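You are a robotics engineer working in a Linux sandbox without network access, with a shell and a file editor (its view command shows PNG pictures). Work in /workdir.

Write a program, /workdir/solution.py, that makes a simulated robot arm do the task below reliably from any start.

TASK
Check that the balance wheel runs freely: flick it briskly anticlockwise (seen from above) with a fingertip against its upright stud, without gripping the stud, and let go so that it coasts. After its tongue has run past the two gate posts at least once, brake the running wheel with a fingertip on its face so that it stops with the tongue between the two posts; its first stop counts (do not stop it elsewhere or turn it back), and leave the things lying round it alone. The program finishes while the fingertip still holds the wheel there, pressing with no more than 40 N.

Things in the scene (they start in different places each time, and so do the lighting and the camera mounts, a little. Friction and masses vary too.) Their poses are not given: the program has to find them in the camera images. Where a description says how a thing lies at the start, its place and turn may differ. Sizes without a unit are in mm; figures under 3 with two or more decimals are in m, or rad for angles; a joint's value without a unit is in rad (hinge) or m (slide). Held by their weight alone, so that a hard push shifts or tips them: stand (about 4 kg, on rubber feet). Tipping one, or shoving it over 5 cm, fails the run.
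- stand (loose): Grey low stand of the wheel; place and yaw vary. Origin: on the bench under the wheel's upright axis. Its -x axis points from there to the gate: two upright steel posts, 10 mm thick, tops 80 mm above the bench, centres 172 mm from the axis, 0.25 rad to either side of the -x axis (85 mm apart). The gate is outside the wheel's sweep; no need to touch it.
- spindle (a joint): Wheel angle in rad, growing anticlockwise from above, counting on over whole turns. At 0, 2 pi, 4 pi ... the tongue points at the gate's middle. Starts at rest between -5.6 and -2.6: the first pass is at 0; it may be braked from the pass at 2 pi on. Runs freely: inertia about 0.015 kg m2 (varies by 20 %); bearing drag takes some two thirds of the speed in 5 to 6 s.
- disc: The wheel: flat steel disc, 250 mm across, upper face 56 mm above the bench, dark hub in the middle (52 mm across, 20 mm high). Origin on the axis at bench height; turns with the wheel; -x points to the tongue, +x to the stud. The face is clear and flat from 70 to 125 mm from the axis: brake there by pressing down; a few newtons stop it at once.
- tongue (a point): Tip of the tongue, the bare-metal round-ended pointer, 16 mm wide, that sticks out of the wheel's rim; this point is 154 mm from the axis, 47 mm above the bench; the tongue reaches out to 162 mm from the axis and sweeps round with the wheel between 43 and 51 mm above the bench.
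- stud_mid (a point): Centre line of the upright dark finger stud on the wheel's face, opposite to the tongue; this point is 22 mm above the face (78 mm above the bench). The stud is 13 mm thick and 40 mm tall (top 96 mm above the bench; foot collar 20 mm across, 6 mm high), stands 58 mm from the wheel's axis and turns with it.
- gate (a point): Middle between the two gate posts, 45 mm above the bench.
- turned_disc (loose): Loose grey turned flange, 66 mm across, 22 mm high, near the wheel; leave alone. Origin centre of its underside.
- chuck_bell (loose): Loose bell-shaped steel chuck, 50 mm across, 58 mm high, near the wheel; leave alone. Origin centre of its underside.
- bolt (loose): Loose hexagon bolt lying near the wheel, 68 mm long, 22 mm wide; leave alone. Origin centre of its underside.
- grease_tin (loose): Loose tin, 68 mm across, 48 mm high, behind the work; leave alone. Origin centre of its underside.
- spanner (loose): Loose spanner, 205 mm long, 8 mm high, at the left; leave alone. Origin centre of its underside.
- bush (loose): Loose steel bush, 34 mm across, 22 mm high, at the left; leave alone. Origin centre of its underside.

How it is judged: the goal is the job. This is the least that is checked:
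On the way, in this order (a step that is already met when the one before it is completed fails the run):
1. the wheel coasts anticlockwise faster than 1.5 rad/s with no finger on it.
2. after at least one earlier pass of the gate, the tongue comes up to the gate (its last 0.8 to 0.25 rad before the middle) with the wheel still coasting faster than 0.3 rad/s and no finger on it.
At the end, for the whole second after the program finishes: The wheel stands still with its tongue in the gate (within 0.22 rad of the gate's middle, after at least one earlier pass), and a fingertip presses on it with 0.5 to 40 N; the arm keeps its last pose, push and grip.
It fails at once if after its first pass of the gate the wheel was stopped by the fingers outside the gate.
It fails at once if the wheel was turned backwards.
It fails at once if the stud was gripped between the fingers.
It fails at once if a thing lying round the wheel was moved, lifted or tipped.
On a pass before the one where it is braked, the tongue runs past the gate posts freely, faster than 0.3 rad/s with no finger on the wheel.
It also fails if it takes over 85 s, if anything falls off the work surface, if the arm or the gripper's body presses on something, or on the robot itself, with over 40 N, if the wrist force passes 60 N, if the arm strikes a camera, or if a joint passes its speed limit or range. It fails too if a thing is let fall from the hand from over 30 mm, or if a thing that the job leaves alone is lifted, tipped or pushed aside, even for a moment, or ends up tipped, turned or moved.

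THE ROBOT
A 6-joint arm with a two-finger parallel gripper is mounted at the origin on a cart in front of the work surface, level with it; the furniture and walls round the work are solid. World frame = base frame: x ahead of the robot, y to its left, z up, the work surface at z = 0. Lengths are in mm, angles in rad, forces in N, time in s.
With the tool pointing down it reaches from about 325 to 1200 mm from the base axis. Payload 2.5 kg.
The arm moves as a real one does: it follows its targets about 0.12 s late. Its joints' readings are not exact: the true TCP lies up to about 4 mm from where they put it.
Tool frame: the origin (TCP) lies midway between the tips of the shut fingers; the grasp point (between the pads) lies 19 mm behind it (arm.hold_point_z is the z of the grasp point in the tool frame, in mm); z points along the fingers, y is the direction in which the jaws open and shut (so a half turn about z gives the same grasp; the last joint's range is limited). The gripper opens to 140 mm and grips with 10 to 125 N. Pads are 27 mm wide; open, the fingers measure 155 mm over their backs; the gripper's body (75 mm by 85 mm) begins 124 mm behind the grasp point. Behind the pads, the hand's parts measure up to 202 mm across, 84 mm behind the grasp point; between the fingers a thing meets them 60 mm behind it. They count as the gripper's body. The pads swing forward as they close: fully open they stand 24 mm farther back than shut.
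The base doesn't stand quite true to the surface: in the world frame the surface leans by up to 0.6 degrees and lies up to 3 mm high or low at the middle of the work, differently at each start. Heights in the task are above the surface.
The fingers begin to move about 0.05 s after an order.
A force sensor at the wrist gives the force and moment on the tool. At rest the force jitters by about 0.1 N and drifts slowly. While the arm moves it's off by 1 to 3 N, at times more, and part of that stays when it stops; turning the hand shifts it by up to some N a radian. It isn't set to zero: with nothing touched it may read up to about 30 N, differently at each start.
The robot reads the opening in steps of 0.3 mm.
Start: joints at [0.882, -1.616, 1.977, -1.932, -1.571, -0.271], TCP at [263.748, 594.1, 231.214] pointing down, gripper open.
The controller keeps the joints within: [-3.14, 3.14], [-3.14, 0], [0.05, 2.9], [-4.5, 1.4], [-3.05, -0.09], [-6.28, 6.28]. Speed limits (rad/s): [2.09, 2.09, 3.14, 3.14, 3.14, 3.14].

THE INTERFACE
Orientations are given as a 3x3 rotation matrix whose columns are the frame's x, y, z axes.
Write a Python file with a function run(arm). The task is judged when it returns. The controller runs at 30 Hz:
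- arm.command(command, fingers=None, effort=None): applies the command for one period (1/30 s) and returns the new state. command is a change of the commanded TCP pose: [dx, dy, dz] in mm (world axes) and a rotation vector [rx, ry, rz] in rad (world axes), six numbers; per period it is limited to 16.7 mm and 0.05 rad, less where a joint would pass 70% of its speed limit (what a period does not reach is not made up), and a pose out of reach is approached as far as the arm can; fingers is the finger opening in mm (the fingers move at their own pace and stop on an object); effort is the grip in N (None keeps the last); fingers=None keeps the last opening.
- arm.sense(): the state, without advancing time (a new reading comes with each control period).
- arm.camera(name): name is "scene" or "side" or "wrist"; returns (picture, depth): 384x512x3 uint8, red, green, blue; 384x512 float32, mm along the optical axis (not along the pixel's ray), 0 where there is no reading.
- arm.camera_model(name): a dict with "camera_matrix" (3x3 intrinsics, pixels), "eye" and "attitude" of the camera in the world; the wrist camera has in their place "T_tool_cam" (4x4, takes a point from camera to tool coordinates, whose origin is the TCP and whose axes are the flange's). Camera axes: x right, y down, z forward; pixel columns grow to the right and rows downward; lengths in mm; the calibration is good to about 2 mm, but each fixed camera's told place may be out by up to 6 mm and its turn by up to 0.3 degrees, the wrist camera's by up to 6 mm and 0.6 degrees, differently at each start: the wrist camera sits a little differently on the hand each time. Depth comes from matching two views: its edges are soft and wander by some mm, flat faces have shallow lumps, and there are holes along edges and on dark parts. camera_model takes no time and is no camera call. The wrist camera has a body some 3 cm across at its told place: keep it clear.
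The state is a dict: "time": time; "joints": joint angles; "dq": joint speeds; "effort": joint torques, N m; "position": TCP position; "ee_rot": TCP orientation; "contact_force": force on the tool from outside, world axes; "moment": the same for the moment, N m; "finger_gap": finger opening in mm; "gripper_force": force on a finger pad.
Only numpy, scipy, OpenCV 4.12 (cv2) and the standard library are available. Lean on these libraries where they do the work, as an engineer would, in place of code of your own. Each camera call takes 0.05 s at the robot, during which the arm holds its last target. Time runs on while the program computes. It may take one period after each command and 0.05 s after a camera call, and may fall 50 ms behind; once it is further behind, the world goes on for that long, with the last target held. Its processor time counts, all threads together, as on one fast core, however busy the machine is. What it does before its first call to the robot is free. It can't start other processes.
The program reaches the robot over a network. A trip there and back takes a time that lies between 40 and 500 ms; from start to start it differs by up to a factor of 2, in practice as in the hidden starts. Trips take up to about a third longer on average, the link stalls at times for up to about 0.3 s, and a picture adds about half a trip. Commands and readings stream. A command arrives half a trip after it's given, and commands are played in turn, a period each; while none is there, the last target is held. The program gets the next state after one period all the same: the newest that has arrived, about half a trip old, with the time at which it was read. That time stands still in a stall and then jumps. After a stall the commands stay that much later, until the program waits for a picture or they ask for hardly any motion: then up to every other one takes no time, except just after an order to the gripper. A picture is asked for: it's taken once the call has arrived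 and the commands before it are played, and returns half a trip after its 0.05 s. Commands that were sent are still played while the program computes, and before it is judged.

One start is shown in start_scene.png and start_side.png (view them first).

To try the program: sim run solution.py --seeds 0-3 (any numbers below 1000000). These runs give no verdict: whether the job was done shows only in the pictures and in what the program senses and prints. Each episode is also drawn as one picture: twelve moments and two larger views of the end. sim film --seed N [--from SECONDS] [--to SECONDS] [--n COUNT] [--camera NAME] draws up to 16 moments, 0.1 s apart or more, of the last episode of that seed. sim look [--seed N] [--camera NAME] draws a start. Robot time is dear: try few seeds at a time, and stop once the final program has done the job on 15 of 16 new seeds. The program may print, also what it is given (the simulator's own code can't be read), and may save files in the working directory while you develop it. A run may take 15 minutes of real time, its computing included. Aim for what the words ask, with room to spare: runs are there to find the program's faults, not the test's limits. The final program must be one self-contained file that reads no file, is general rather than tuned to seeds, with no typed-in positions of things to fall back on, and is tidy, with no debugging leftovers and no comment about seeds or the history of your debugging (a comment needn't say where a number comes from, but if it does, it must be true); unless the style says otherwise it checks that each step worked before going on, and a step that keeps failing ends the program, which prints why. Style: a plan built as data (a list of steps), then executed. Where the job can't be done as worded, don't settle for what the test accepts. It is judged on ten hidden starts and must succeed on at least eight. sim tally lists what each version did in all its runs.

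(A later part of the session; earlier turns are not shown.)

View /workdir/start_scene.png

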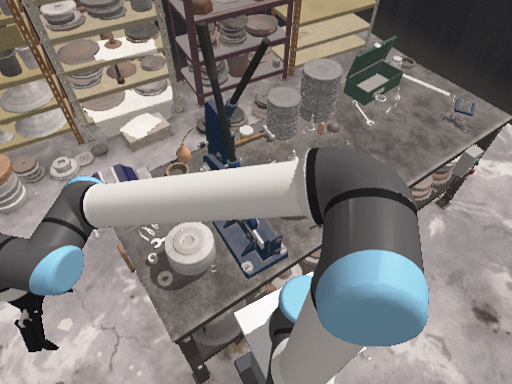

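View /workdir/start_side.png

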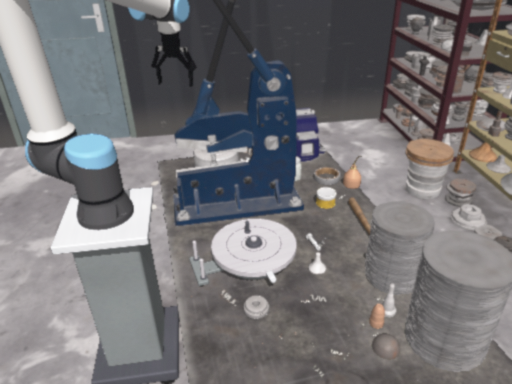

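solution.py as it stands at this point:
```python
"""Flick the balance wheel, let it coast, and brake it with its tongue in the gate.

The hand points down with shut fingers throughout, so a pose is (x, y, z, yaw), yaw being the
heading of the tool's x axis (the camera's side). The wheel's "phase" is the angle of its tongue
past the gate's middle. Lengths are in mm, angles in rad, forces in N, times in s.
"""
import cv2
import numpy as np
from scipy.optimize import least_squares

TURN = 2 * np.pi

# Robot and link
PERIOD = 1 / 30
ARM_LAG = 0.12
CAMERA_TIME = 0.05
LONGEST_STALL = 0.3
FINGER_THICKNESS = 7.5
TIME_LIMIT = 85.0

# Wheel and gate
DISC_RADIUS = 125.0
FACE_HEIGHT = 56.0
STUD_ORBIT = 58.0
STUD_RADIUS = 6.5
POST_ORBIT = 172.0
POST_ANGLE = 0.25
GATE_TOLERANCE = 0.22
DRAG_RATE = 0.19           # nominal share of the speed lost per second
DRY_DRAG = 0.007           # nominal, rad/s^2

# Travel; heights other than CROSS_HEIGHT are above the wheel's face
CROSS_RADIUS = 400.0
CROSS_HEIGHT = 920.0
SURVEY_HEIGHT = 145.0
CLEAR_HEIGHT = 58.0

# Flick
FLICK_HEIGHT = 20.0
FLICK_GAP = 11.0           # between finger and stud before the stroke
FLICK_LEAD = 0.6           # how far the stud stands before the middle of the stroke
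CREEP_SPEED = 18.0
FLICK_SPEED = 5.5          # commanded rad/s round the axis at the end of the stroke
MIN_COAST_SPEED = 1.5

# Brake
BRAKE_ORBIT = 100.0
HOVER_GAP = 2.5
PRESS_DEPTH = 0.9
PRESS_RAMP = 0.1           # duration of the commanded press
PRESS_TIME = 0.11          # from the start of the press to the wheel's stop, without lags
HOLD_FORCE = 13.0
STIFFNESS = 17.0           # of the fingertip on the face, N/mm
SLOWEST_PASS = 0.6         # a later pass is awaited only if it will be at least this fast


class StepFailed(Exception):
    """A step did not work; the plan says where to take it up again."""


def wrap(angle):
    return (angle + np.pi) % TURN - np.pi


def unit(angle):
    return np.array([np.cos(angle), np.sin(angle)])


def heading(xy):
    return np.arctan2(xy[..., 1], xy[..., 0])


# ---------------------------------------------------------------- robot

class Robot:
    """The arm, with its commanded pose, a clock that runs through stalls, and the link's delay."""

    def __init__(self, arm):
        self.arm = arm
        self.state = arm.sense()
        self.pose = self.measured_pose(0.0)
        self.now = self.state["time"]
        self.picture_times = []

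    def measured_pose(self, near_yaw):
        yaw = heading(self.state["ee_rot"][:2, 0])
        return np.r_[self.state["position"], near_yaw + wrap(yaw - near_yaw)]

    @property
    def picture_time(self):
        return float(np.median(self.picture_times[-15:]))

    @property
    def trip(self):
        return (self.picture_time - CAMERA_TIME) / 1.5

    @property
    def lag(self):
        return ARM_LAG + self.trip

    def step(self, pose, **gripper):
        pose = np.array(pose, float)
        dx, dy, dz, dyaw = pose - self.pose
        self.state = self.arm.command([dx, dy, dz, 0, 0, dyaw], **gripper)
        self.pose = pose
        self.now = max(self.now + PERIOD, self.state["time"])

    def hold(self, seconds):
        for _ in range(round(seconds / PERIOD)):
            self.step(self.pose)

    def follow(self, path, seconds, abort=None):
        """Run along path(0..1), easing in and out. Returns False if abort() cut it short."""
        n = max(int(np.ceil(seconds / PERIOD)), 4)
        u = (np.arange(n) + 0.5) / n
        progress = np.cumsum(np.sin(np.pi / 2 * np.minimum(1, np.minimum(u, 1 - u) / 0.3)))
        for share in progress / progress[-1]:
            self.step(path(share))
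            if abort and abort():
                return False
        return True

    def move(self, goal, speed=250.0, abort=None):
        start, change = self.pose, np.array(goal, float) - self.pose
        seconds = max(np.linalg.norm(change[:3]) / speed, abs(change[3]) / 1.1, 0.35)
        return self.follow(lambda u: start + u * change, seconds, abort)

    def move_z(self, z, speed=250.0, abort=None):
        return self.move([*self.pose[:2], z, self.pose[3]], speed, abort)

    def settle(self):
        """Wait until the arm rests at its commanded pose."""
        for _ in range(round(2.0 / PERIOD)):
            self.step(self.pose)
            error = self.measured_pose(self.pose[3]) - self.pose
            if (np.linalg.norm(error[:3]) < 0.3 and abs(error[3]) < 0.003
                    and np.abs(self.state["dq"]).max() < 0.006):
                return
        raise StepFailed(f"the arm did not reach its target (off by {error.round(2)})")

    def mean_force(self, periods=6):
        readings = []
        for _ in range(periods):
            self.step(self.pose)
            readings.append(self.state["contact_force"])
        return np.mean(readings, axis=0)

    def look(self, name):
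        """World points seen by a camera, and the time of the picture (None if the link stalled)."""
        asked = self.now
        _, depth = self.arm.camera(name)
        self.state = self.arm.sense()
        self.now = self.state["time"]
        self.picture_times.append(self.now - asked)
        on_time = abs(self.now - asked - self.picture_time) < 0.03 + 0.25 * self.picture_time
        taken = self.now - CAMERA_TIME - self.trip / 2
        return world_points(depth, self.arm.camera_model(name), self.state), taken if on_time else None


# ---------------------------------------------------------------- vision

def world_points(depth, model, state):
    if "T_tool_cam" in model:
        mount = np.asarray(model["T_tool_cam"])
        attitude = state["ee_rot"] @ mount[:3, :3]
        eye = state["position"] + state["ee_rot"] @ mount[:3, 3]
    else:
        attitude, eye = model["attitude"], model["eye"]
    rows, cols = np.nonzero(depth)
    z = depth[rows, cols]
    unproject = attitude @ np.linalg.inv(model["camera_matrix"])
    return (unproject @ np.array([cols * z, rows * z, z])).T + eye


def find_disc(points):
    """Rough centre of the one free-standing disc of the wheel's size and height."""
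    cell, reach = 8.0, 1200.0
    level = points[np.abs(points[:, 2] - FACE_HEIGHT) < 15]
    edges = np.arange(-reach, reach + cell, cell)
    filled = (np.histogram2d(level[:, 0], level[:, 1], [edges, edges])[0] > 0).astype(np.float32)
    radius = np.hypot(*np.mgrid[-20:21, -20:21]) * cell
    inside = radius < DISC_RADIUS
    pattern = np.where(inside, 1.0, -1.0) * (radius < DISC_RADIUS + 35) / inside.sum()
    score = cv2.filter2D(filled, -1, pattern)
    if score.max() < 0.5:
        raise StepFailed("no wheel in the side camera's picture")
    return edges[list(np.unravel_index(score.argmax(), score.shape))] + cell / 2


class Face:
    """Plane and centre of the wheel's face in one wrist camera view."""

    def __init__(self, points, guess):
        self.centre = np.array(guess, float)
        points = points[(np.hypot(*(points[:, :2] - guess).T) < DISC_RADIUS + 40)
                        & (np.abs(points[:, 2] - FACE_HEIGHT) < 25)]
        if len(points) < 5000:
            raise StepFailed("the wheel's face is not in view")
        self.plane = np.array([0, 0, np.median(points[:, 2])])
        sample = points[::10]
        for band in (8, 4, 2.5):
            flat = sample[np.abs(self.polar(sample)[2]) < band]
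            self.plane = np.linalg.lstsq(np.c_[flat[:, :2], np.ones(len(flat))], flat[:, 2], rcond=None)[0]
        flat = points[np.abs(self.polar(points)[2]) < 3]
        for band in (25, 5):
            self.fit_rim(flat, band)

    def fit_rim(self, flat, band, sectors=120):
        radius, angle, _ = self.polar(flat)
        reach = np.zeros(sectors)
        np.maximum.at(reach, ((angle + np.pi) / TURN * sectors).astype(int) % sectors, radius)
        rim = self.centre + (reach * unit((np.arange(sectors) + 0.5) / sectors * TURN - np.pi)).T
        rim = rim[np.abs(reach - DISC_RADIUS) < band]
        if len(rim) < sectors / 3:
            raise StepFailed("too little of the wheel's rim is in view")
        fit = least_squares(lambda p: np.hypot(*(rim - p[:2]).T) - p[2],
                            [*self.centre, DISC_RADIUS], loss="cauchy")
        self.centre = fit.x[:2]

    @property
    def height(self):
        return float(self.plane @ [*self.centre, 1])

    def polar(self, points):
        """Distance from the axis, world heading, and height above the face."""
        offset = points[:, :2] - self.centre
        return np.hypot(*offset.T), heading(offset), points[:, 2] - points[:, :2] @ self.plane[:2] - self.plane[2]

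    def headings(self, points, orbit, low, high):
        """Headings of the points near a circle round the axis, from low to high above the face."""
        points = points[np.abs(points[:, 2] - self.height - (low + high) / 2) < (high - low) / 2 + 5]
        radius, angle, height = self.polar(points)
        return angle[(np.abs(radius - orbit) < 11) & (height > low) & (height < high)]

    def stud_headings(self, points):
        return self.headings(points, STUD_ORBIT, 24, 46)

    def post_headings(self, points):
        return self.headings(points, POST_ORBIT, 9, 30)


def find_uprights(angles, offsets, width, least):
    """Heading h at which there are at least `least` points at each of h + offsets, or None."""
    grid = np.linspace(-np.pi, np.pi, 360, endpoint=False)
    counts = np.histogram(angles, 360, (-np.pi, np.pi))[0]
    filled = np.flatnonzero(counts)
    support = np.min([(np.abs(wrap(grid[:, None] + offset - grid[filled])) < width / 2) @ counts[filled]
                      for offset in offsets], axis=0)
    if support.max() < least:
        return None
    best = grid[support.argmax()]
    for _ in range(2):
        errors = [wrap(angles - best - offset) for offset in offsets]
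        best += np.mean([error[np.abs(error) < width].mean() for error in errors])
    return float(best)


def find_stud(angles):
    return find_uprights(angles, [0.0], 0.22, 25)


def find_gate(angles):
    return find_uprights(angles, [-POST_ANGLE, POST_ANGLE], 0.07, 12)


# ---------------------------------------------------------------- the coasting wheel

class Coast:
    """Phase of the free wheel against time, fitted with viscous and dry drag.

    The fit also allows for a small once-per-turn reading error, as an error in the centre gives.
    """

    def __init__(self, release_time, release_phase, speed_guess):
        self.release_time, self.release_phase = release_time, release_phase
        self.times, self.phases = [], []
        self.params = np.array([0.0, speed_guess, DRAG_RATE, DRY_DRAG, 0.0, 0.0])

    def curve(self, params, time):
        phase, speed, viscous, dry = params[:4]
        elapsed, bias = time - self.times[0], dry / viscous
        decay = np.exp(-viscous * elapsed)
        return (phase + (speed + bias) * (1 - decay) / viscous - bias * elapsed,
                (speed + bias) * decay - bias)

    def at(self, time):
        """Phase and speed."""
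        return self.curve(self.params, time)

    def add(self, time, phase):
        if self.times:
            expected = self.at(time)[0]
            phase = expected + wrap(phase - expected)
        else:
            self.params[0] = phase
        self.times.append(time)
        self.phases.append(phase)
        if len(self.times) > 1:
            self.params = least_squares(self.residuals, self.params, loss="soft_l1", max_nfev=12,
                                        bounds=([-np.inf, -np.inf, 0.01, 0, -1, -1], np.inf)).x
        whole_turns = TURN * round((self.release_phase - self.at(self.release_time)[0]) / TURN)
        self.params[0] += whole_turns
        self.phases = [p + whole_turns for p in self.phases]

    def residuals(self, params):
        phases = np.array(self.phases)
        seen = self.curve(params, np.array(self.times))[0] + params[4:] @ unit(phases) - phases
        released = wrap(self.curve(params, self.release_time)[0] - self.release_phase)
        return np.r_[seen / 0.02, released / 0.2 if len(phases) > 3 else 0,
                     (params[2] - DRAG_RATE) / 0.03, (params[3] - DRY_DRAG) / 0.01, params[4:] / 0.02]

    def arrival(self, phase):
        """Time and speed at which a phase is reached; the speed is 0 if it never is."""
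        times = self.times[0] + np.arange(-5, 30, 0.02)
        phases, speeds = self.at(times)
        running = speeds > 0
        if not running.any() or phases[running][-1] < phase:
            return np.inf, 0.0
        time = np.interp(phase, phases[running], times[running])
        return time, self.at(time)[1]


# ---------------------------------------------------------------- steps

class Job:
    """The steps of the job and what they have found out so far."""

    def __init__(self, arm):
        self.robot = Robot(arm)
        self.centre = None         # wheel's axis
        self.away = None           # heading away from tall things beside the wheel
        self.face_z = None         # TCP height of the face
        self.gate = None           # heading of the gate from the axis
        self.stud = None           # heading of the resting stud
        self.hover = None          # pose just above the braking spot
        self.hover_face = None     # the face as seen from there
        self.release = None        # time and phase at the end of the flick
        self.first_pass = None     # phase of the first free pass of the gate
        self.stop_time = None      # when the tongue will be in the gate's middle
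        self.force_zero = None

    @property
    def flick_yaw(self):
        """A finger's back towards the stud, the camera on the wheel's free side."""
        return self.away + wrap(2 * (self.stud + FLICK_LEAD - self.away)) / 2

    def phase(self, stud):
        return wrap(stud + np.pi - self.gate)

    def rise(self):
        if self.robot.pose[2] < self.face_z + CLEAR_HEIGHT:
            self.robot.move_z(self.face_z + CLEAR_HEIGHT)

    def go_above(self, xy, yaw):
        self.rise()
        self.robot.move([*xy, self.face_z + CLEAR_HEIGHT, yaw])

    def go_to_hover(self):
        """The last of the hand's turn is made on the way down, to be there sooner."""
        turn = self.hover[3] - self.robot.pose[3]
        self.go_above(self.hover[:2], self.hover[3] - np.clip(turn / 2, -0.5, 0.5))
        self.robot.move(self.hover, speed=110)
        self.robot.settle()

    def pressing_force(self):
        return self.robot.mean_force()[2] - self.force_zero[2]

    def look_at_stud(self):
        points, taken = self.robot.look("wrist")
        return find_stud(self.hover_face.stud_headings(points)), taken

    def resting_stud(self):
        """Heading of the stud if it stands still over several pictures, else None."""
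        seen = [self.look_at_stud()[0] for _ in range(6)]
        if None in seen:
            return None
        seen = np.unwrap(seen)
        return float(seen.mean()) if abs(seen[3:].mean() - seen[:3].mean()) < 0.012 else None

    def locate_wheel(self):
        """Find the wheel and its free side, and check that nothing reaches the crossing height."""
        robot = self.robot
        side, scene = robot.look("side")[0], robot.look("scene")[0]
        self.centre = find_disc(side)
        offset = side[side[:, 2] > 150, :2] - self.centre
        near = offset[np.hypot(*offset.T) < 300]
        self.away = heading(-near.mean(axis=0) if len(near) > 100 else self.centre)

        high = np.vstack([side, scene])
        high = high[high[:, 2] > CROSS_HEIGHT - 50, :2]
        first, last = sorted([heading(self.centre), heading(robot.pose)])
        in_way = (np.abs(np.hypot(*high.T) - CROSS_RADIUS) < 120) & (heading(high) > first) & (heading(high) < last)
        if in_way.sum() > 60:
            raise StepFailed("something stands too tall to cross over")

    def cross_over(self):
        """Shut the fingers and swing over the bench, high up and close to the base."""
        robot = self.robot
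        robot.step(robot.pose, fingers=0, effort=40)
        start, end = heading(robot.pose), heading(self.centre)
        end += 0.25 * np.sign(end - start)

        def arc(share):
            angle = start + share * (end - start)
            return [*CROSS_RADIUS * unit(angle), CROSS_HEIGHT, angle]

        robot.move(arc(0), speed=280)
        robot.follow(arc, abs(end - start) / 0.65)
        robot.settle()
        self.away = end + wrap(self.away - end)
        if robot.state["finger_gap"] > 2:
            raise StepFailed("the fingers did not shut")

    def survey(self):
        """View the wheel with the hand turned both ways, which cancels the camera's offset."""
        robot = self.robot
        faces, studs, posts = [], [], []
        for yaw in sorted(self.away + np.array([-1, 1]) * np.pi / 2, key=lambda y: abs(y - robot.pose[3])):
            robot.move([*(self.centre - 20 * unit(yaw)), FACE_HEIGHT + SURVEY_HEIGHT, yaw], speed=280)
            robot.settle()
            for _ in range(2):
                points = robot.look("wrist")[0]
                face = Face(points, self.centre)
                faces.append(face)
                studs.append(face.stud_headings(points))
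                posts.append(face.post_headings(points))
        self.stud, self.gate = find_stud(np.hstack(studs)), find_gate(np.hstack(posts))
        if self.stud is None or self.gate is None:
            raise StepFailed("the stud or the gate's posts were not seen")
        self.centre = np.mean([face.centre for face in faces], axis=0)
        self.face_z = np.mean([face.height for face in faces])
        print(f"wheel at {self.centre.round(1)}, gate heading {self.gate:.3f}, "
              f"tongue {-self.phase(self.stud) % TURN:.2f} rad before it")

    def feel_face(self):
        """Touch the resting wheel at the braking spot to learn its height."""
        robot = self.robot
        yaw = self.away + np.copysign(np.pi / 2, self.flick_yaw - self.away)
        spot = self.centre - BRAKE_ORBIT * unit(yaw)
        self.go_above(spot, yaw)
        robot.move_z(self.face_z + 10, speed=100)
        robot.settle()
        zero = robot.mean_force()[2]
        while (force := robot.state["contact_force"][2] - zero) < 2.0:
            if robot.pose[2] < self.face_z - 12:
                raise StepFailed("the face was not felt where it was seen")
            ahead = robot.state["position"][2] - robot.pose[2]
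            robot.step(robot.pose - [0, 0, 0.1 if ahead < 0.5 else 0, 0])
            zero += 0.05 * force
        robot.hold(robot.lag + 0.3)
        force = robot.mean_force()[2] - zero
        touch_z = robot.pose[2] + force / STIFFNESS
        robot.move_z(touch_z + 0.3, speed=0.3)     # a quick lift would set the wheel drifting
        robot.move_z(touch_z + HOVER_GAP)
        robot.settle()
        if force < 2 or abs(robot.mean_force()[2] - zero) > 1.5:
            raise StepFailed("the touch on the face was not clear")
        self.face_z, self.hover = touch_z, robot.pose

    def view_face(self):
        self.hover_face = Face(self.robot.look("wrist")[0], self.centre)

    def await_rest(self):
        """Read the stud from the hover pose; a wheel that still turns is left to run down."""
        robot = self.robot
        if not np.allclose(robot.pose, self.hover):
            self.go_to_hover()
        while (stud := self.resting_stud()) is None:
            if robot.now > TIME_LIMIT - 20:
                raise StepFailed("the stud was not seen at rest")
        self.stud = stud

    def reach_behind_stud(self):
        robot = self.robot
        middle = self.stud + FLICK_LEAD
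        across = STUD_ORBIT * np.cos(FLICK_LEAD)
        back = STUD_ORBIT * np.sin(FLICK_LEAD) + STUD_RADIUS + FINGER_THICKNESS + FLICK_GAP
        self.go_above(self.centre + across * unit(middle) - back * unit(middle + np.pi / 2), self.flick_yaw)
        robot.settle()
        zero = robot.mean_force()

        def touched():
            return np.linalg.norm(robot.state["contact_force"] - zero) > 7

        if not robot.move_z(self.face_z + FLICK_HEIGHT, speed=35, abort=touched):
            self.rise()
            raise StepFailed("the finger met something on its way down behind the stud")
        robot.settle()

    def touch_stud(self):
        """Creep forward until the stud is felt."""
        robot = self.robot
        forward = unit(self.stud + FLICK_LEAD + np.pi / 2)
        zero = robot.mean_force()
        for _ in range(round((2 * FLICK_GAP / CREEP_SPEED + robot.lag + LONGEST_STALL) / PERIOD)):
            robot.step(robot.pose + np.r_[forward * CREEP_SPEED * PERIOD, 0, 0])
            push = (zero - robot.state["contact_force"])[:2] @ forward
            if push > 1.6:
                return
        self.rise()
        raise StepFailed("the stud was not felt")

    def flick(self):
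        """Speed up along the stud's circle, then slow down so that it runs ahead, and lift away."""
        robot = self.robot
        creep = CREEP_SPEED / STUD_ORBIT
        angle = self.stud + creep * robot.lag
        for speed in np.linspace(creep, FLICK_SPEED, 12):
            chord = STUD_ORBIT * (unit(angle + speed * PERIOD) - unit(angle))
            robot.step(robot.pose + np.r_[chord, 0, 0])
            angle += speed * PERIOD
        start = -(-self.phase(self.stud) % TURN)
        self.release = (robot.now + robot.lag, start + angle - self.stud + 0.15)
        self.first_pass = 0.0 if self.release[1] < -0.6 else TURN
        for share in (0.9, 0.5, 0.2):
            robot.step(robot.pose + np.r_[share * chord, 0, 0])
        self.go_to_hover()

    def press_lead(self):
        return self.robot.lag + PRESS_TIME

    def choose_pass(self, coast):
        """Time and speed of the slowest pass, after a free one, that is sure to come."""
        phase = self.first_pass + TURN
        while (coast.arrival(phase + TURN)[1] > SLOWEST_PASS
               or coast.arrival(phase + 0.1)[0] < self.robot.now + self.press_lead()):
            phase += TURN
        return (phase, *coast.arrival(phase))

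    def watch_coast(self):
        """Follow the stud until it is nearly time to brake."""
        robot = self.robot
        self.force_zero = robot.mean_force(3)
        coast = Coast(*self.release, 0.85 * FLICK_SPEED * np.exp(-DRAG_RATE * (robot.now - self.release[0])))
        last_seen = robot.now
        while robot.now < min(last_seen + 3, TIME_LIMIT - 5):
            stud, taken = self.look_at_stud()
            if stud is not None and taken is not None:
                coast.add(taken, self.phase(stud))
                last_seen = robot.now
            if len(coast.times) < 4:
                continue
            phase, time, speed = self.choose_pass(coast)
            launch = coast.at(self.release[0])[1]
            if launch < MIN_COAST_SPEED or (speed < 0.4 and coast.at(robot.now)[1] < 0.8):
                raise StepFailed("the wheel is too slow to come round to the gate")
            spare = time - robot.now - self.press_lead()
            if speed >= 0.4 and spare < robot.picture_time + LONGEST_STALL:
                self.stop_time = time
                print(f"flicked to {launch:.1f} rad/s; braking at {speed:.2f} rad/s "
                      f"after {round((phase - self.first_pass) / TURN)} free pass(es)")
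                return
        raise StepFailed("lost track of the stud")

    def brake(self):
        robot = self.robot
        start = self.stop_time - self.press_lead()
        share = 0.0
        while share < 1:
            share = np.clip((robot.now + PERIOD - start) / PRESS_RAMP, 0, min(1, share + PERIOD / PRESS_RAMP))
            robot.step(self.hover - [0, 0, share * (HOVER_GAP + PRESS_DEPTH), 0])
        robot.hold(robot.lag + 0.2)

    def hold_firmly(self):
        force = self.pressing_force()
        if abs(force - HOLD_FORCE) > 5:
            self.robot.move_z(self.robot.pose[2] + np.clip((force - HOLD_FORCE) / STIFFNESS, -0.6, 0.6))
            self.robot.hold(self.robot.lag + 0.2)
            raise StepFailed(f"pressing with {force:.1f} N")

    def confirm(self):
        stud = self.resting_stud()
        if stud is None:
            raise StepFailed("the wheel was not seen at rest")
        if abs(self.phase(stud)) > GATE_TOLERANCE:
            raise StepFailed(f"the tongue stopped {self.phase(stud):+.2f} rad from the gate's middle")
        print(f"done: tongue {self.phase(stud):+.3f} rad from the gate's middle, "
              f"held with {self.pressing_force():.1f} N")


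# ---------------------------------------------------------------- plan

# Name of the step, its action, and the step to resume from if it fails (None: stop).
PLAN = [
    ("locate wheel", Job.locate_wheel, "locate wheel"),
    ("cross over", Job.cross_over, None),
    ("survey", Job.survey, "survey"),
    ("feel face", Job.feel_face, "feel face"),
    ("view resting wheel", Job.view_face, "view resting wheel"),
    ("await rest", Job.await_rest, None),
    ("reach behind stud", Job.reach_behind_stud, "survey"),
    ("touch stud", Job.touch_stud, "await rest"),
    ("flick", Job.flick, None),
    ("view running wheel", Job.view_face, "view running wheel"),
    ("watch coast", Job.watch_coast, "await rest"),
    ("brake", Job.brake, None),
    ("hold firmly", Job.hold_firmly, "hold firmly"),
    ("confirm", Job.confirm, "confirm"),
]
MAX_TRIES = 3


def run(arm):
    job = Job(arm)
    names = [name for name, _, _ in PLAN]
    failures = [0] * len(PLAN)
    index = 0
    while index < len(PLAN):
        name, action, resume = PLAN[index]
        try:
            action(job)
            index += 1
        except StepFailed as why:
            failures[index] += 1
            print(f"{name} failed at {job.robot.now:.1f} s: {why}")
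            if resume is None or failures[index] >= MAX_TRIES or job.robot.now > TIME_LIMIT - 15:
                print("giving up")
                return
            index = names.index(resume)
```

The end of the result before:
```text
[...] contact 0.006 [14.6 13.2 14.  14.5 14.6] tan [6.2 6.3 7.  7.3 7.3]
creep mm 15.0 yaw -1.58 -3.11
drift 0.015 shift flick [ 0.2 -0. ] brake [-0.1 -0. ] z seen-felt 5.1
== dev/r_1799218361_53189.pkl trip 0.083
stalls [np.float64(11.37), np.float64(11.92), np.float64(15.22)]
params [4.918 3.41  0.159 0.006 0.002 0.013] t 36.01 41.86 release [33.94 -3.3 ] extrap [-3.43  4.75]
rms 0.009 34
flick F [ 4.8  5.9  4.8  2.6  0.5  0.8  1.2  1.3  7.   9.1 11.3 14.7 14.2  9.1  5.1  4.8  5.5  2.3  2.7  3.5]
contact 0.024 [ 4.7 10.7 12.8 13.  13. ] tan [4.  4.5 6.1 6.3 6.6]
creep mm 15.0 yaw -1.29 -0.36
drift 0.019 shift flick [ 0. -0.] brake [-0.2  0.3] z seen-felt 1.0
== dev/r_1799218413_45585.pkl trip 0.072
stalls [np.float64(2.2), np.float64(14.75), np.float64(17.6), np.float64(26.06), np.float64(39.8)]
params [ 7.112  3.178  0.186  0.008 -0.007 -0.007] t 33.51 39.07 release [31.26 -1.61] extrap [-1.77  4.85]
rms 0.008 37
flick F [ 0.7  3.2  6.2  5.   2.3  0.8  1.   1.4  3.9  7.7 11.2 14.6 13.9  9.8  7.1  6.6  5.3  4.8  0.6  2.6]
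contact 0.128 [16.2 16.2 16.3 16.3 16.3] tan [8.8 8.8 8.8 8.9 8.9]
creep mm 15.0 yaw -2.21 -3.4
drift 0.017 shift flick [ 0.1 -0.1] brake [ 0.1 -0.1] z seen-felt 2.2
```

```bash
cd /workdir; python3 - <<'E'
s=open('solution.py').read()
def rep(a,b):
    global s
    assert s.count(a)==1,a
    s=s.replace(a,b)
rep("start + angle - self.stud + 0.15)","start + angle - self.stud)")
rep("BRAKE_ORBIT = 100.0","BRAKE_ORBIT = 95.0")
rep("STUD_ORBIT, 24, 46","STUD_ORBIT, 15, 46")
rep("will be at least this fast\n","will be at least this fast\nMIN_BRAKE_SPEED = 0.35\n")
rep("(speed < 0.4 and","(speed < MIN_BRAKE_SPEED and")
rep("speed >= 0.4 and","speed >= MIN_BRAKE_SPEED and")
rep('"""Time and speed of the slowest','"""Phase, time and speed of the slowest')
rep('''    def reach_behind_stud(self):
''','''    def reach_behind_stud(self):
        """Lower the fingertip a little way behind the stud."""
''')
rep('''    def brake(self):
''','''    def brake(self):
        """Wait, then press down early by the lags of the link and the arm."""
''')
rep("DRAG_RATE = 0.19           #","DRAG_RATE = 0.19           #")
open('solution.py','w').write(s)
E
cat > dev/t4.py <<'E'
import pickle,numpy as np,glob,sys
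sys.path.insert(0,'/workdir')
from solution import *
from scipy.spatial import cKDTree
for f in sorted(glob.glob('dev/r_*')+glob.glob('dev/old/r_*')):
    d=pickle.load(open(f,'rb'));n,s,im,dep=d['pics'][0]
    P=world_points(dep,d['models']['side'],s);P=P[(P[:,2]>130)&(P[:,0]>220)&(P[:,1]<100)&(P[:,1]>-900)&(P[:,0]<1100)]
    P=P[cKDTree(P).query(P,8)[0][:,-1]<14];T=cKDTree(P);best=(999,)
    for c,s in d['log'][::3]:
        R,p=s['ee_rot'],s['position']
        q=np.array([[0,55,-130],[0,-55,-130],[0,0,-200],[0,0,-300],[0,0,-400],[0,0,-440],[78,-8,-223]]);rad=np.array([20,20,45,55,60,60,20])
        dd=T.query(q@R.T+p)[0]-rad;best=min(best,(dd.min().round(),int(dd.argmin()),round(s['time'],1)))
    m=d['models']['wrist'];F=Face.__new__(Face);F.__dict__.update(d['face'])
    PP=[world_points(p[3],m,p[1]) for p in d['pics'][2:6]]
    print(d['centre'].round(),'clearance',best,'survey stud',np.round([find_stud(Face(Q,d['centre']).stud_headings(Q)) or 9 for Q in PP],2),'posts',[len(Face(Q,d['centre']).post_headings(Q)) for Q in PP[::2]],'end',round(wrap(find_stud(F.stud_headings(world_points(d['pics'][-2][3],m,d['pics'][-2][1])))+np.pi-d['gate']),3))
E
python3 dev/t4.py; sed -n '/^class Job/,$p' solution.py; sim run solution.py --seeds 100-103
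```

```text
[ 496. -285.] clearance (np.float64(121.0), 0, 20.8) survey stud [2.57 2.56 2.57 2.58] posts [4, 136] end -0.13
[ 488. -255.] clearance (np.float64(78.0), 4, 33.0) survey stud [1.18 1.18 1.19 1.2 ] posts [25, 157] end 0.241
[ 483. -350.] clearance (np.float64(166.0), 1, 31.1) survey stud [0.46 0.46 0.44 0.45] posts [16, 129] end -0.06
[ 457. -306.] clearance (np.float64(142.0), 0, 23.2) survey stud [2.48 2.48 2.48 2.5 ] posts [5, 144] end -0.056
[ 488. -255.] clearance (np.float64(68.0), 4, 30.9) survey stud [1.18 1.18 1.19 1.2 ] posts [25, 157] end 0.028
[ 550. -255.] clearance (np.float64(115.0), 0, 12.8) survey stud [-2.19 -2.19 -2.21 -2.21] posts [3, 150] end -0.066
[ 532. -344.] clearance (np.float64(156.0), 4, 31.5) survey stud [1.22 1.22 1.25 1.24] posts [1, 133] end 0.034
[ 456. -317.] clearance (np.float64(196.0), 0, 13.8) survey stud [-2.83 -2.82 -2.83 -2.82] posts [2, 140] end -0.036
class Job:
    """The steps of the job and what they have found out so far."""

    def __init__(self, arm):
        self.robot = Robot(arm)
        self.centre = None         # wheel's axis
        self.away = None           # heading away from tall things beside the wheel
        self.face_z = None         # TCP height of the face
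        self.gate = None           # heading of the gate from the axis
        self.stud = None           # heading of the resting stud
        self.hover = None          # pose just above the braking spot
        self.hover_face = None     # the face as seen from there
        self.release = None        # time and phase at the end of the flick
        self.first_pass = None     # phase of the first free pass of the gate
        self.stop_time = None      # when the tongue will be in the gate's middle
        self.force_zero = None

    @property
    def flick_yaw(self):
        """A finger's back towards the stud, the camera on the wheel's free side."""
        return self.away + wrap(2 * (self.stud + FLICK_LEAD - self.away)) / 2

    def phase(self, stud):
        return wrap(stud + np.pi - self.gate)

    def rise(self):
        if self.robot.pose[2] < self.face_z + CLEAR_HEIGHT:
            self.robot.move_z(self.face_z + CLEAR_HEIGHT)

    def go_above(self, xy, yaw):
        self.rise()
        self.robot.move([*xy, self.face_z + CLEAR_HEIGHT, yaw])

    def go_to_hover(self):
        """The last of the hand's turn is made on the way down, to be there sooner."""
        turn = self.hover[3] - self.robot.pose[3]
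        self.go_above(self.hover[:2], self.hover[3] - np.clip(turn / 2, -0.5, 0.5))
        self.robot.move(self.hover, speed=110)
        self.robot.settle()

    def pressing_force(self):
        return self.robot.mean_force()[2] - self.force_zero[2]

    def look_at_stud(self):
        points, taken = self.robot.look("wrist")
        return find_stud(self.hover_face.stud_headings(points)), taken

    def resting_stud(self):
        """Heading of the stud if it stands still over several pictures, else None."""
        seen = [self.look_at_stud()[0] for _ in range(6)]
        if None in seen:
            return None
        seen = np.unwrap(seen)
        return float(seen.mean()) if abs(seen[3:].mean() - seen[:3].mean()) < 0.012 else None

    def locate_wheel(self):
        """Find the wheel and its free side, and check that nothing reaches the crossing height."""
        robot = self.robot
        side, scene = robot.look("side")[0], robot.look("scene")[0]
        self.centre = find_disc(side)
        offset = side[side[:, 2] > 150, :2] - self.centre
        near = offset[np.hypot(*offset.T) < 300]
        self.away = heading(-near.mean(axis=0) if len(near) > 100 else self.centre)

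        high = np.vstack([side, scene])
        high = high[high[:, 2] > CROSS_HEIGHT - 50, :2]
        first, last = sorted([heading(self.centre), heading(robot.pose)])
        in_way = (np.abs(np.hypot(*high.T) - CROSS_RADIUS) < 120) & (heading(high) > first) & (heading(high) < last)
        if in_way.sum() > 60:
            raise StepFailed("something stands too tall to cross over")

    def cross_over(self):
        """Shut the fingers and swing over the bench, high up and close to the base."""
        robot = self.robot
        robot.step(robot.pose, fingers=0, effort=40)
        start, end = heading(robot.pose), heading(self.centre)
        end += 0.25 * np.sign(end - start)

        def arc(share):
            angle = start + share * (end - start)
            return [*CROSS_RADIUS * unit(angle), CROSS_HEIGHT, angle]

        robot.move(arc(0), speed=280)
        robot.follow(arc, abs(end - start) / 0.65)
        robot.settle()
        self.away = end + wrap(self.away - end)
        if robot.state["finger_gap"] > 2:
            raise StepFailed("the fingers did not shut")

    def survey(self):
        """View the wheel with the hand turned both ways, which cancels the camera's offset."""
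        robot = self.robot
        faces, studs, posts = [], [], []
        for yaw in sorted(self.away + np.array([-1, 1]) * np.pi / 2, key=lambda y: abs(y - robot.pose[3])):
            robot.move([*(self.centre - 20 * unit(yaw)), FACE_HEIGHT + SURVEY_HEIGHT, yaw], speed=280)
            robot.settle()
            for _ in range(2):
                points = robot.look("wrist")[0]
                face = Face(points, self.centre)
                faces.append(face)
                studs.append(face.stud_headings(points))
                posts.append(face.post_headings(points))
        self.stud, self.gate = find_stud(np.hstack(studs)), find_gate(np.hstack(posts))
        if self.stud is None or self.gate is None:
            raise StepFailed("the stud or the gate's posts were not seen")
        self.centre = np.mean([face.centre for face in faces], axis=0)
        self.face_z = np.mean([face.height for face in faces])
        print(f"wheel at {self.centre.round(1)}, gate heading {self.gate:.3f}, "
              f"tongue {-self.phase(self.stud) % TURN:.2f} rad before it")

    def feel_face(self):
        """Touch the resting wheel at the braking spot to learn its height."""
        robot = self.robot
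        yaw = self.away + np.copysign(np.pi / 2, self.flick_yaw - self.away)
        spot = self.centre - BRAKE_ORBIT * unit(yaw)
        self.go_above(spot, yaw)
        robot.move_z(self.face_z + 10, speed=100)
        robot.settle()
        zero = robot.mean_force()[2]
        while (force := robot.state["contact_force"][2] - zero) < 2.0:
            if robot.pose[2] < self.face_z - 12:
                raise StepFailed("the face was not felt where it was seen")
            ahead = robot.state["position"][2] - robot.pose[2]
            robot.step(robot.pose - [0, 0, 0.1 if ahead < 0.5 else 0, 0])
            zero += 0.05 * force
        robot.hold(robot.lag + 0.3)
        force = robot.mean_force()[2] - zero
        touch_z = robot.pose[2] + force / STIFFNESS
        robot.move_z(touch_z + 0.3, speed=0.3)     # a quick lift would set the wheel drifting
        robot.move_z(touch_z + HOVER_GAP)
        robot.settle()
        if force < 2 or abs(robot.mean_force()[2] - zero) > 1.5:
            raise StepFailed("the touch on the face was not clear")
        self.face_z, self.hover = touch_z, robot.pose

    def view_face(self):
        self.hover_face = Face(self.robot.look("wrist")[0], self.centre)

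    def await_rest(self):
        """Read the stud from the hover pose; a wheel that still turns is left to run down."""
        robot = self.robot
        if not np.allclose(robot.pose, self.hover):
            self.go_to_hover()
        while (stud := self.resting_stud()) is None:
            if robot.now > TIME_LIMIT - 20:
                raise StepFailed("the stud was not seen at rest")
        self.stud = stud

    def reach_behind_stud(self):
        """Lower the fingertip a little way behind the stud."""
        robot = self.robot
        middle = self.stud + FLICK_LEAD
        across = STUD_ORBIT * np.cos(FLICK_LEAD)
        back = STUD_ORBIT * np.sin(FLICK_LEAD) + STUD_RADIUS + FINGER_THICKNESS + FLICK_GAP
        self.go_above(self.centre + across * unit(middle) - back * unit(middle + np.pi / 2), self.flick_yaw)
        robot.settle()
        zero = robot.mean_force()

        def touched():
            return np.linalg.norm(robot.state["contact_force"] - zero) > 7

        if not robot.move_z(self.face_z + FLICK_HEIGHT, speed=35, abort=touched):
            self.rise()
            raise StepFailed("the finger met something on its way down behind the stud")
        robot.settle()

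    def touch_stud(self):
        """Creep forward until the stud is felt."""
        robot = self.robot
        forward = unit(self.stud + FLICK_LEAD + np.pi / 2)
        zero = robot.mean_force()
        for _ in range(round((2 * FLICK_GAP / CREEP_SPEED + robot.lag + LONGEST_STALL) / PERIOD)):
            robot.step(robot.pose + np.r_[forward * CREEP_SPEED * PERIOD, 0, 0])
            push = (zero - robot.state["contact_force"])[:2] @ forward
            if push > 1.6:
                return
        self.rise()
        raise StepFailed("the stud was not felt")

    def flick(self):
        """Speed up along the stud's circle, then slow down so that it runs ahead, and lift away."""
        robot = self.robot
        creep = CREEP_SPEED / STUD_ORBIT
        angle = self.stud + creep * robot.lag
        for speed in np.linspace(creep, FLICK_SPEED, 12):
            chord = STUD_ORBIT * (unit(angle + speed * PERIOD) - unit(angle))
            robot.step(robot.pose + np.r_[chord, 0, 0])
            angle += speed * PERIOD
        start = -(-self.phase(self.stud) % TURN)
        self.release = (robot.now + robot.lag, start + angle - self.stud)
        self.first_pass = 0.0 if self.release[1] < -0.6 else TURN
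        for share in (0.9, 0.5, 0.2):
            robot.step(robot.pose + np.r_[share * chord, 0, 0])
        self.go_to_hover()

    def press_lead(self):
        return self.robot.lag + PRESS_TIME

    def choose_pass(self, coast):
        """Phase, time and speed of the slowest pass, after a free one, that is sure to come."""
        phase = self.first_pass + TURN
        while (coast.arrival(phase + TURN)[1] > SLOWEST_PASS
               or coast.arrival(phase + 0.1)[0] < self.robot.now + self.press_lead()):
            phase += TURN
        return (phase, *coast.arrival(phase))

    def watch_coast(self):
        """Follow the stud until it is nearly time to brake."""
        robot = self.robot
        self.force_zero = robot.mean_force(3)
        coast = Coast(*self.release, 0.85 * FLICK_SPEED * np.exp(-DRAG_RATE * (robot.now - self.release[0])))
        last_seen = robot.now
        while robot.now < min(last_seen + 3, TIME_LIMIT - 5):
            stud, taken = self.look_at_stud()
            if stud is not None and taken is not None:
                coast.add(taken, self.phase(stud))
                last_seen = robot.now
            if len(coast.times) < 4:
                continue
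            phase, time, speed = self.choose_pass(coast)
            launch = coast.at(self.release[0])[1]
            if launch < MIN_COAST_SPEED or (speed < MIN_BRAKE_SPEED and coast.at(robot.now)[1] < 0.8):
                raise StepFailed("the wheel is too slow to come round to the gate")
            spare = time - robot.now - self.press_lead()
            if speed >= MIN_BRAKE_SPEED and spare < robot.picture_time + LONGEST_STALL:
                self.stop_time = time
                print(f"flicked to {launch:.1f} rad/s; braking at {speed:.2f} rad/s "
                      f"after {round((phase - self.first_pass) / TURN)} free pass(es)")
                return
        raise StepFailed("lost track of the stud")

    def brake(self):
        """Wait, then press down early by the lags of the link and the arm."""
        robot = self.robot
        start = self.stop_time - self.press_lead()
        share = 0.0
        while share < 1:
            share = np.clip((robot.now + PERIOD - start) / PRESS_RAMP, 0, min(1, share + PERIOD / PRESS_RAMP))
            robot.step(self.hover - [0, 0, share * (HOVER_GAP + PRESS_DEPTH), 0])
        robot.hold(robot.lag + 0.2)

    def hold_firmly(self):
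        force = self.pressing_force()
        if abs(force - HOLD_FORCE) > 5:
            self.robot.move_z(self.robot.pose[2] + np.clip((force - HOLD_FORCE) / STIFFNESS, -0.6, 0.6))
            self.robot.hold(self.robot.lag + 0.2)
            raise StepFailed(f"pressing with {force:.1f} N")

    def confirm(self):
        stud = self.resting_stud()
        if stud is None:
            raise StepFailed("the wheel was not seen at rest")
        if abs(self.phase(stud)) > GATE_TOLERANCE:
            raise StepFailed(f"the tongue stopped {self.phase(stud):+.2f} rad from the gate's middle")
        print(f"done: tongue {self.phase(stud):+.3f} rad from the gate's middle, "
              f"held with {self.pressing_force():.1f} N")


# ---------------------------------------------------------------- plan

# Name of the step, its action, and the step to resume from if it fails (None: stop).
PLAN = [
    ("locate wheel", Job.locate_wheel, "locate wheel"),
    ("cross over", Job.cross_over, None),
    ("survey", Job.survey, "survey"),
    ("feel face", Job.feel_face, "feel face"),
    ("view resting wheel", Job.view_face, "view resting wheel"),
    ("await rest", Job.await_rest, None),
    ("reach behind stud", Job.reach_behind_stud, "survey"),
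    ("touch stud", Job.touch_stud, "await rest"),
    ("flick", Job.flick, None),
    ("view running wheel", Job.view_face, "view running wheel"),
    ("watch coast", Job.watch_coast, "await rest"),
    ("brake", Job.brake, None),
    ("hold firmly", Job.hold_firmly, "hold firmly"),
    ("confirm", Job.confirm, "confirm"),
]
MAX_TRIES = 3


def run(arm):
    job = Job(arm)
    names = [name for name, _, _ in PLAN]
    failures = [0] * len(PLAN)
    index = 0
    while index < len(PLAN):
        name, action, resume = PLAN[index]
        try:
            action(job)
            index += 1
        except StepFailed as why:
            failures[index] += 1
            print(f"{name} failed at {job.robot.now:.1f} s: {why}")
            if resume is None or failures[index] >= MAX_TRIES or job.robot.now > TIME_LIMIT - 15:
                print("giving up")
                return
            index = names.index(resume)
seed 100: ran (40.26 s)
  peaks (forces smoothed over 0.04 s; joint_speed as a share of its limit): {'wrist_N': 18.17, 'joint_speed': 0.55}
  printed:
    wheel at [ 511.6 -280.2], gate heading 2.896, tongue 2.69 rad before it
    flicked to 4.9 rad/s; braking at 1.32 rad/s after 3 free pass(es)
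    done: tongue -0.036 rad from the gate's middle, held with 15.7 N
seed 101: ran (45.0 s)
  peaks (forces smoothed over 0.04 s; joint_speed as a share of its limit): {'wrist_N': 15.08, 'joint_speed': 0.6}
  printed:
    wheel at [ 469.2 -327.4], gate heading -3.035, tongue 4.71 rad before it
    flicked to 4.7 rad/s; braking at 1.19 rad/s after 3 free pass(es)
    done: tongue +0.010 rad from the gate's middle, held with 13.8 N
seed 102: ran (36.79 s)
  peaks (forces smoothed over 0.04 s; joint_speed as a share of its limit): {'wrist_N': 18.06, 'joint_speed': 0.45}
  printed:
    wheel at [ 525.6 -210.5], gate heading 1.716, tongue 1.88 rad before it
    flicked to 4.9 rad/s; braking at 1.34 rad/s after 3 free pass(es)
    done: tongue -0.018 rad from the gate's middle, held with 15.6 N
seed 103: ran (36.83 s)
  peaks (forces smoothed over 0.04 s; joint_speed as a share of its limit): {'wrist_N': 16.91, 'joint_speed': 0.52}
  printed:
    wheel at [ 507.6 -308.4], gate heading -2.825, tongue 3.03 rad before it
    flicked to 4.8 rad/s; braking at 1.82 rad/s after 2 free pass(es)
    done: tongue -0.086 rad from the gate's middle, held with 14.8 N
seed 100 drawn, picture: /workdir/pics/film_18_100.png
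seed 101 drawn, picture: /workdir/pics/film_18_101.png
seed 102 drawn, picture: /workdir/pics/film_18_102.png
seed 103 drawn, picture: /workdir/pics/film_18_103.png
4 run
```

View /workdir/pics/film_18_102.png

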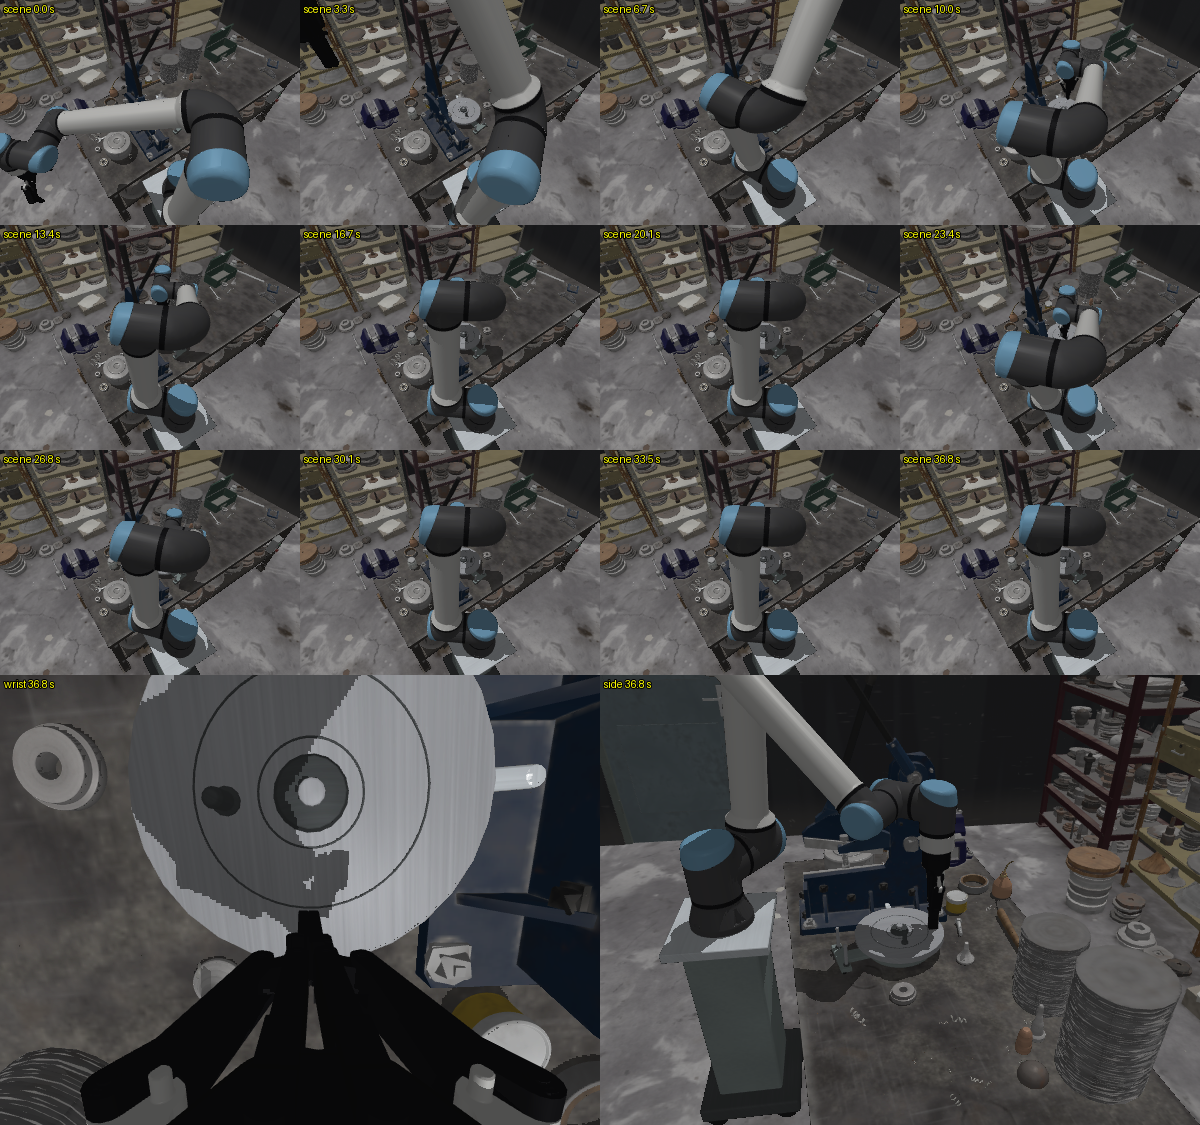

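```bash
cd /workdir; cat > dev/geo.py <<'E'
import pickle,numpy as np,glob,sys,cv2
sys.path.insert(0,'/workdir')
from solution import world_points
from scipy.spatial import cKDTree
DH=[(180.7,0,np.pi/2),(0,-612.7,0),(0,-571.55,0),(174.15,0,np.pi/2),(119.85,0,-np.pi/2),(116.55,0,0)]
def fk(q):
    T=np.diag([-1.,-1,1,1]);o=[]
    for t,(d,a,al) in zip(q,DH):
        c,s,ca,sa=np.cos(t),np.sin(t),np.cos(al),np.sin(al)
        T=T@np.array([[c,-s*ca,s*sa,a*c],[s,c*ca,-c*sa,a*s],[0,sa,ca,d],[0,0,0,1]]);o.append(T)
    return o
def press():
    A=[]
    for f in sorted(glob.glob('/workdir/dev/cap_*.pkl')):
        d=pickle.load(open(f,'rb'))
        for n in('side','scene'):
            P=world_points(d[n][1],d[n][2],None);P=P[(P[:,2]>110)&(P[:,0]>220)&(P[:,0]<700)&(P[:,1]<80)&(P[:,1]>-130)]
            A.append(P[cKDTree(P).query(P,6)[0][:,-1]<11])
    return np.vstack(A)
if __name__=='__main__':
    d=pickle.load(open(sorted(glob.glob('dev/r_*'))[1],'rb'));n,s,im,dep=d['pics'][-1]
    o=fk(s['joints']);print([T[:3,3].round() for T in o],s['position'])
    m=d['models']['side'];im=cv2.resize(im[...,::-1],None,fx=3,fy=3,interpolation=2)
    pr=lambda p:(lambda q:(q[:2]/q[2]*3+1,q[2]))(m['camera_matrix']@m['attitude'].T@(p-m['eye']))
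    for T in o[2:]:
        u,z=pr(T[:3,3]);cv2.circle(im,tuple(u.astype(int)),int(55*438/z*3),(0,0,255),1)
    P=press();t=np.zeros((1152,700,3),np.uint8)
    for p in P[np.argsort(-P[:,1])]: cv2.circle(t,(int((p[0]-200)*1.3),int(1150-p[2]*1.3)),2,cv2.applyColorMap(np.uint8([[np.clip((p[1]+90)*2,0,255)]]),cv2.COLORMAP_JET)[0,0].tolist(),-1)
    cv2.imwrite('dev/a.png',np.hstack([im[:,:1200],t]))
    for z in range(100,850,50):
        print(z,[ (lambda k:int(np.percentile(P[k,1],2)) if k.sum()>5 else None)((abs(P[:,2]-z-25)<25)&(abs(P[:,0]-x-25)<25)) for x in range(250,700,50)])
E
python3 dev/geo.py
```

View /workdir/dev/a.png

```text
[array([  0.,   0., 181.]), array([ 93., -67., 783.]), array([ 451., -323.,  418.]), array([ 552., -181.,  418.]), array([ 650., -251.,  418.]), array([ 650., -251.,  302.])] [ 649.60540985 -251.4895086    58.70167371]
100 [-80, -44, -43, -41, -41, -35, -33, -29, -25]
150 [-37, -41, -41, -35, -35, -32, -36, -30, -28]
200 [-5, -9, -37, -40, -39, -33, -46, -38, -32]
250 [-8, -7, -33, -35, -37, -36, -48, -45, -28]
300 [None, -2, -2, 2, 5, -57, -61, -59, -29]
350 [None, -2, -7, 2, None, -61, -60, -58, -20]
400 [None, None, -4, 0, None, -52, -67, -58, None]
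450 [None, None, 12, 10, None, -64, -66, -51, None]
500 [None, None, None, 9, None, -71, -60, None, None]
550 [None, None, None, 7, -53, -50, None, None, None]
600 [None, None, None, -51, -56, None, None, None, None]
650 [None, None, None, -65, -44, None, None, None, None]
700 [None, None, -58, -62, 10, 0, None, None, None]
750 [None, -61, -69, None, 12, 6, None, None, None]
800 [None, -61, -65, None, None, None, None, None, None]
```

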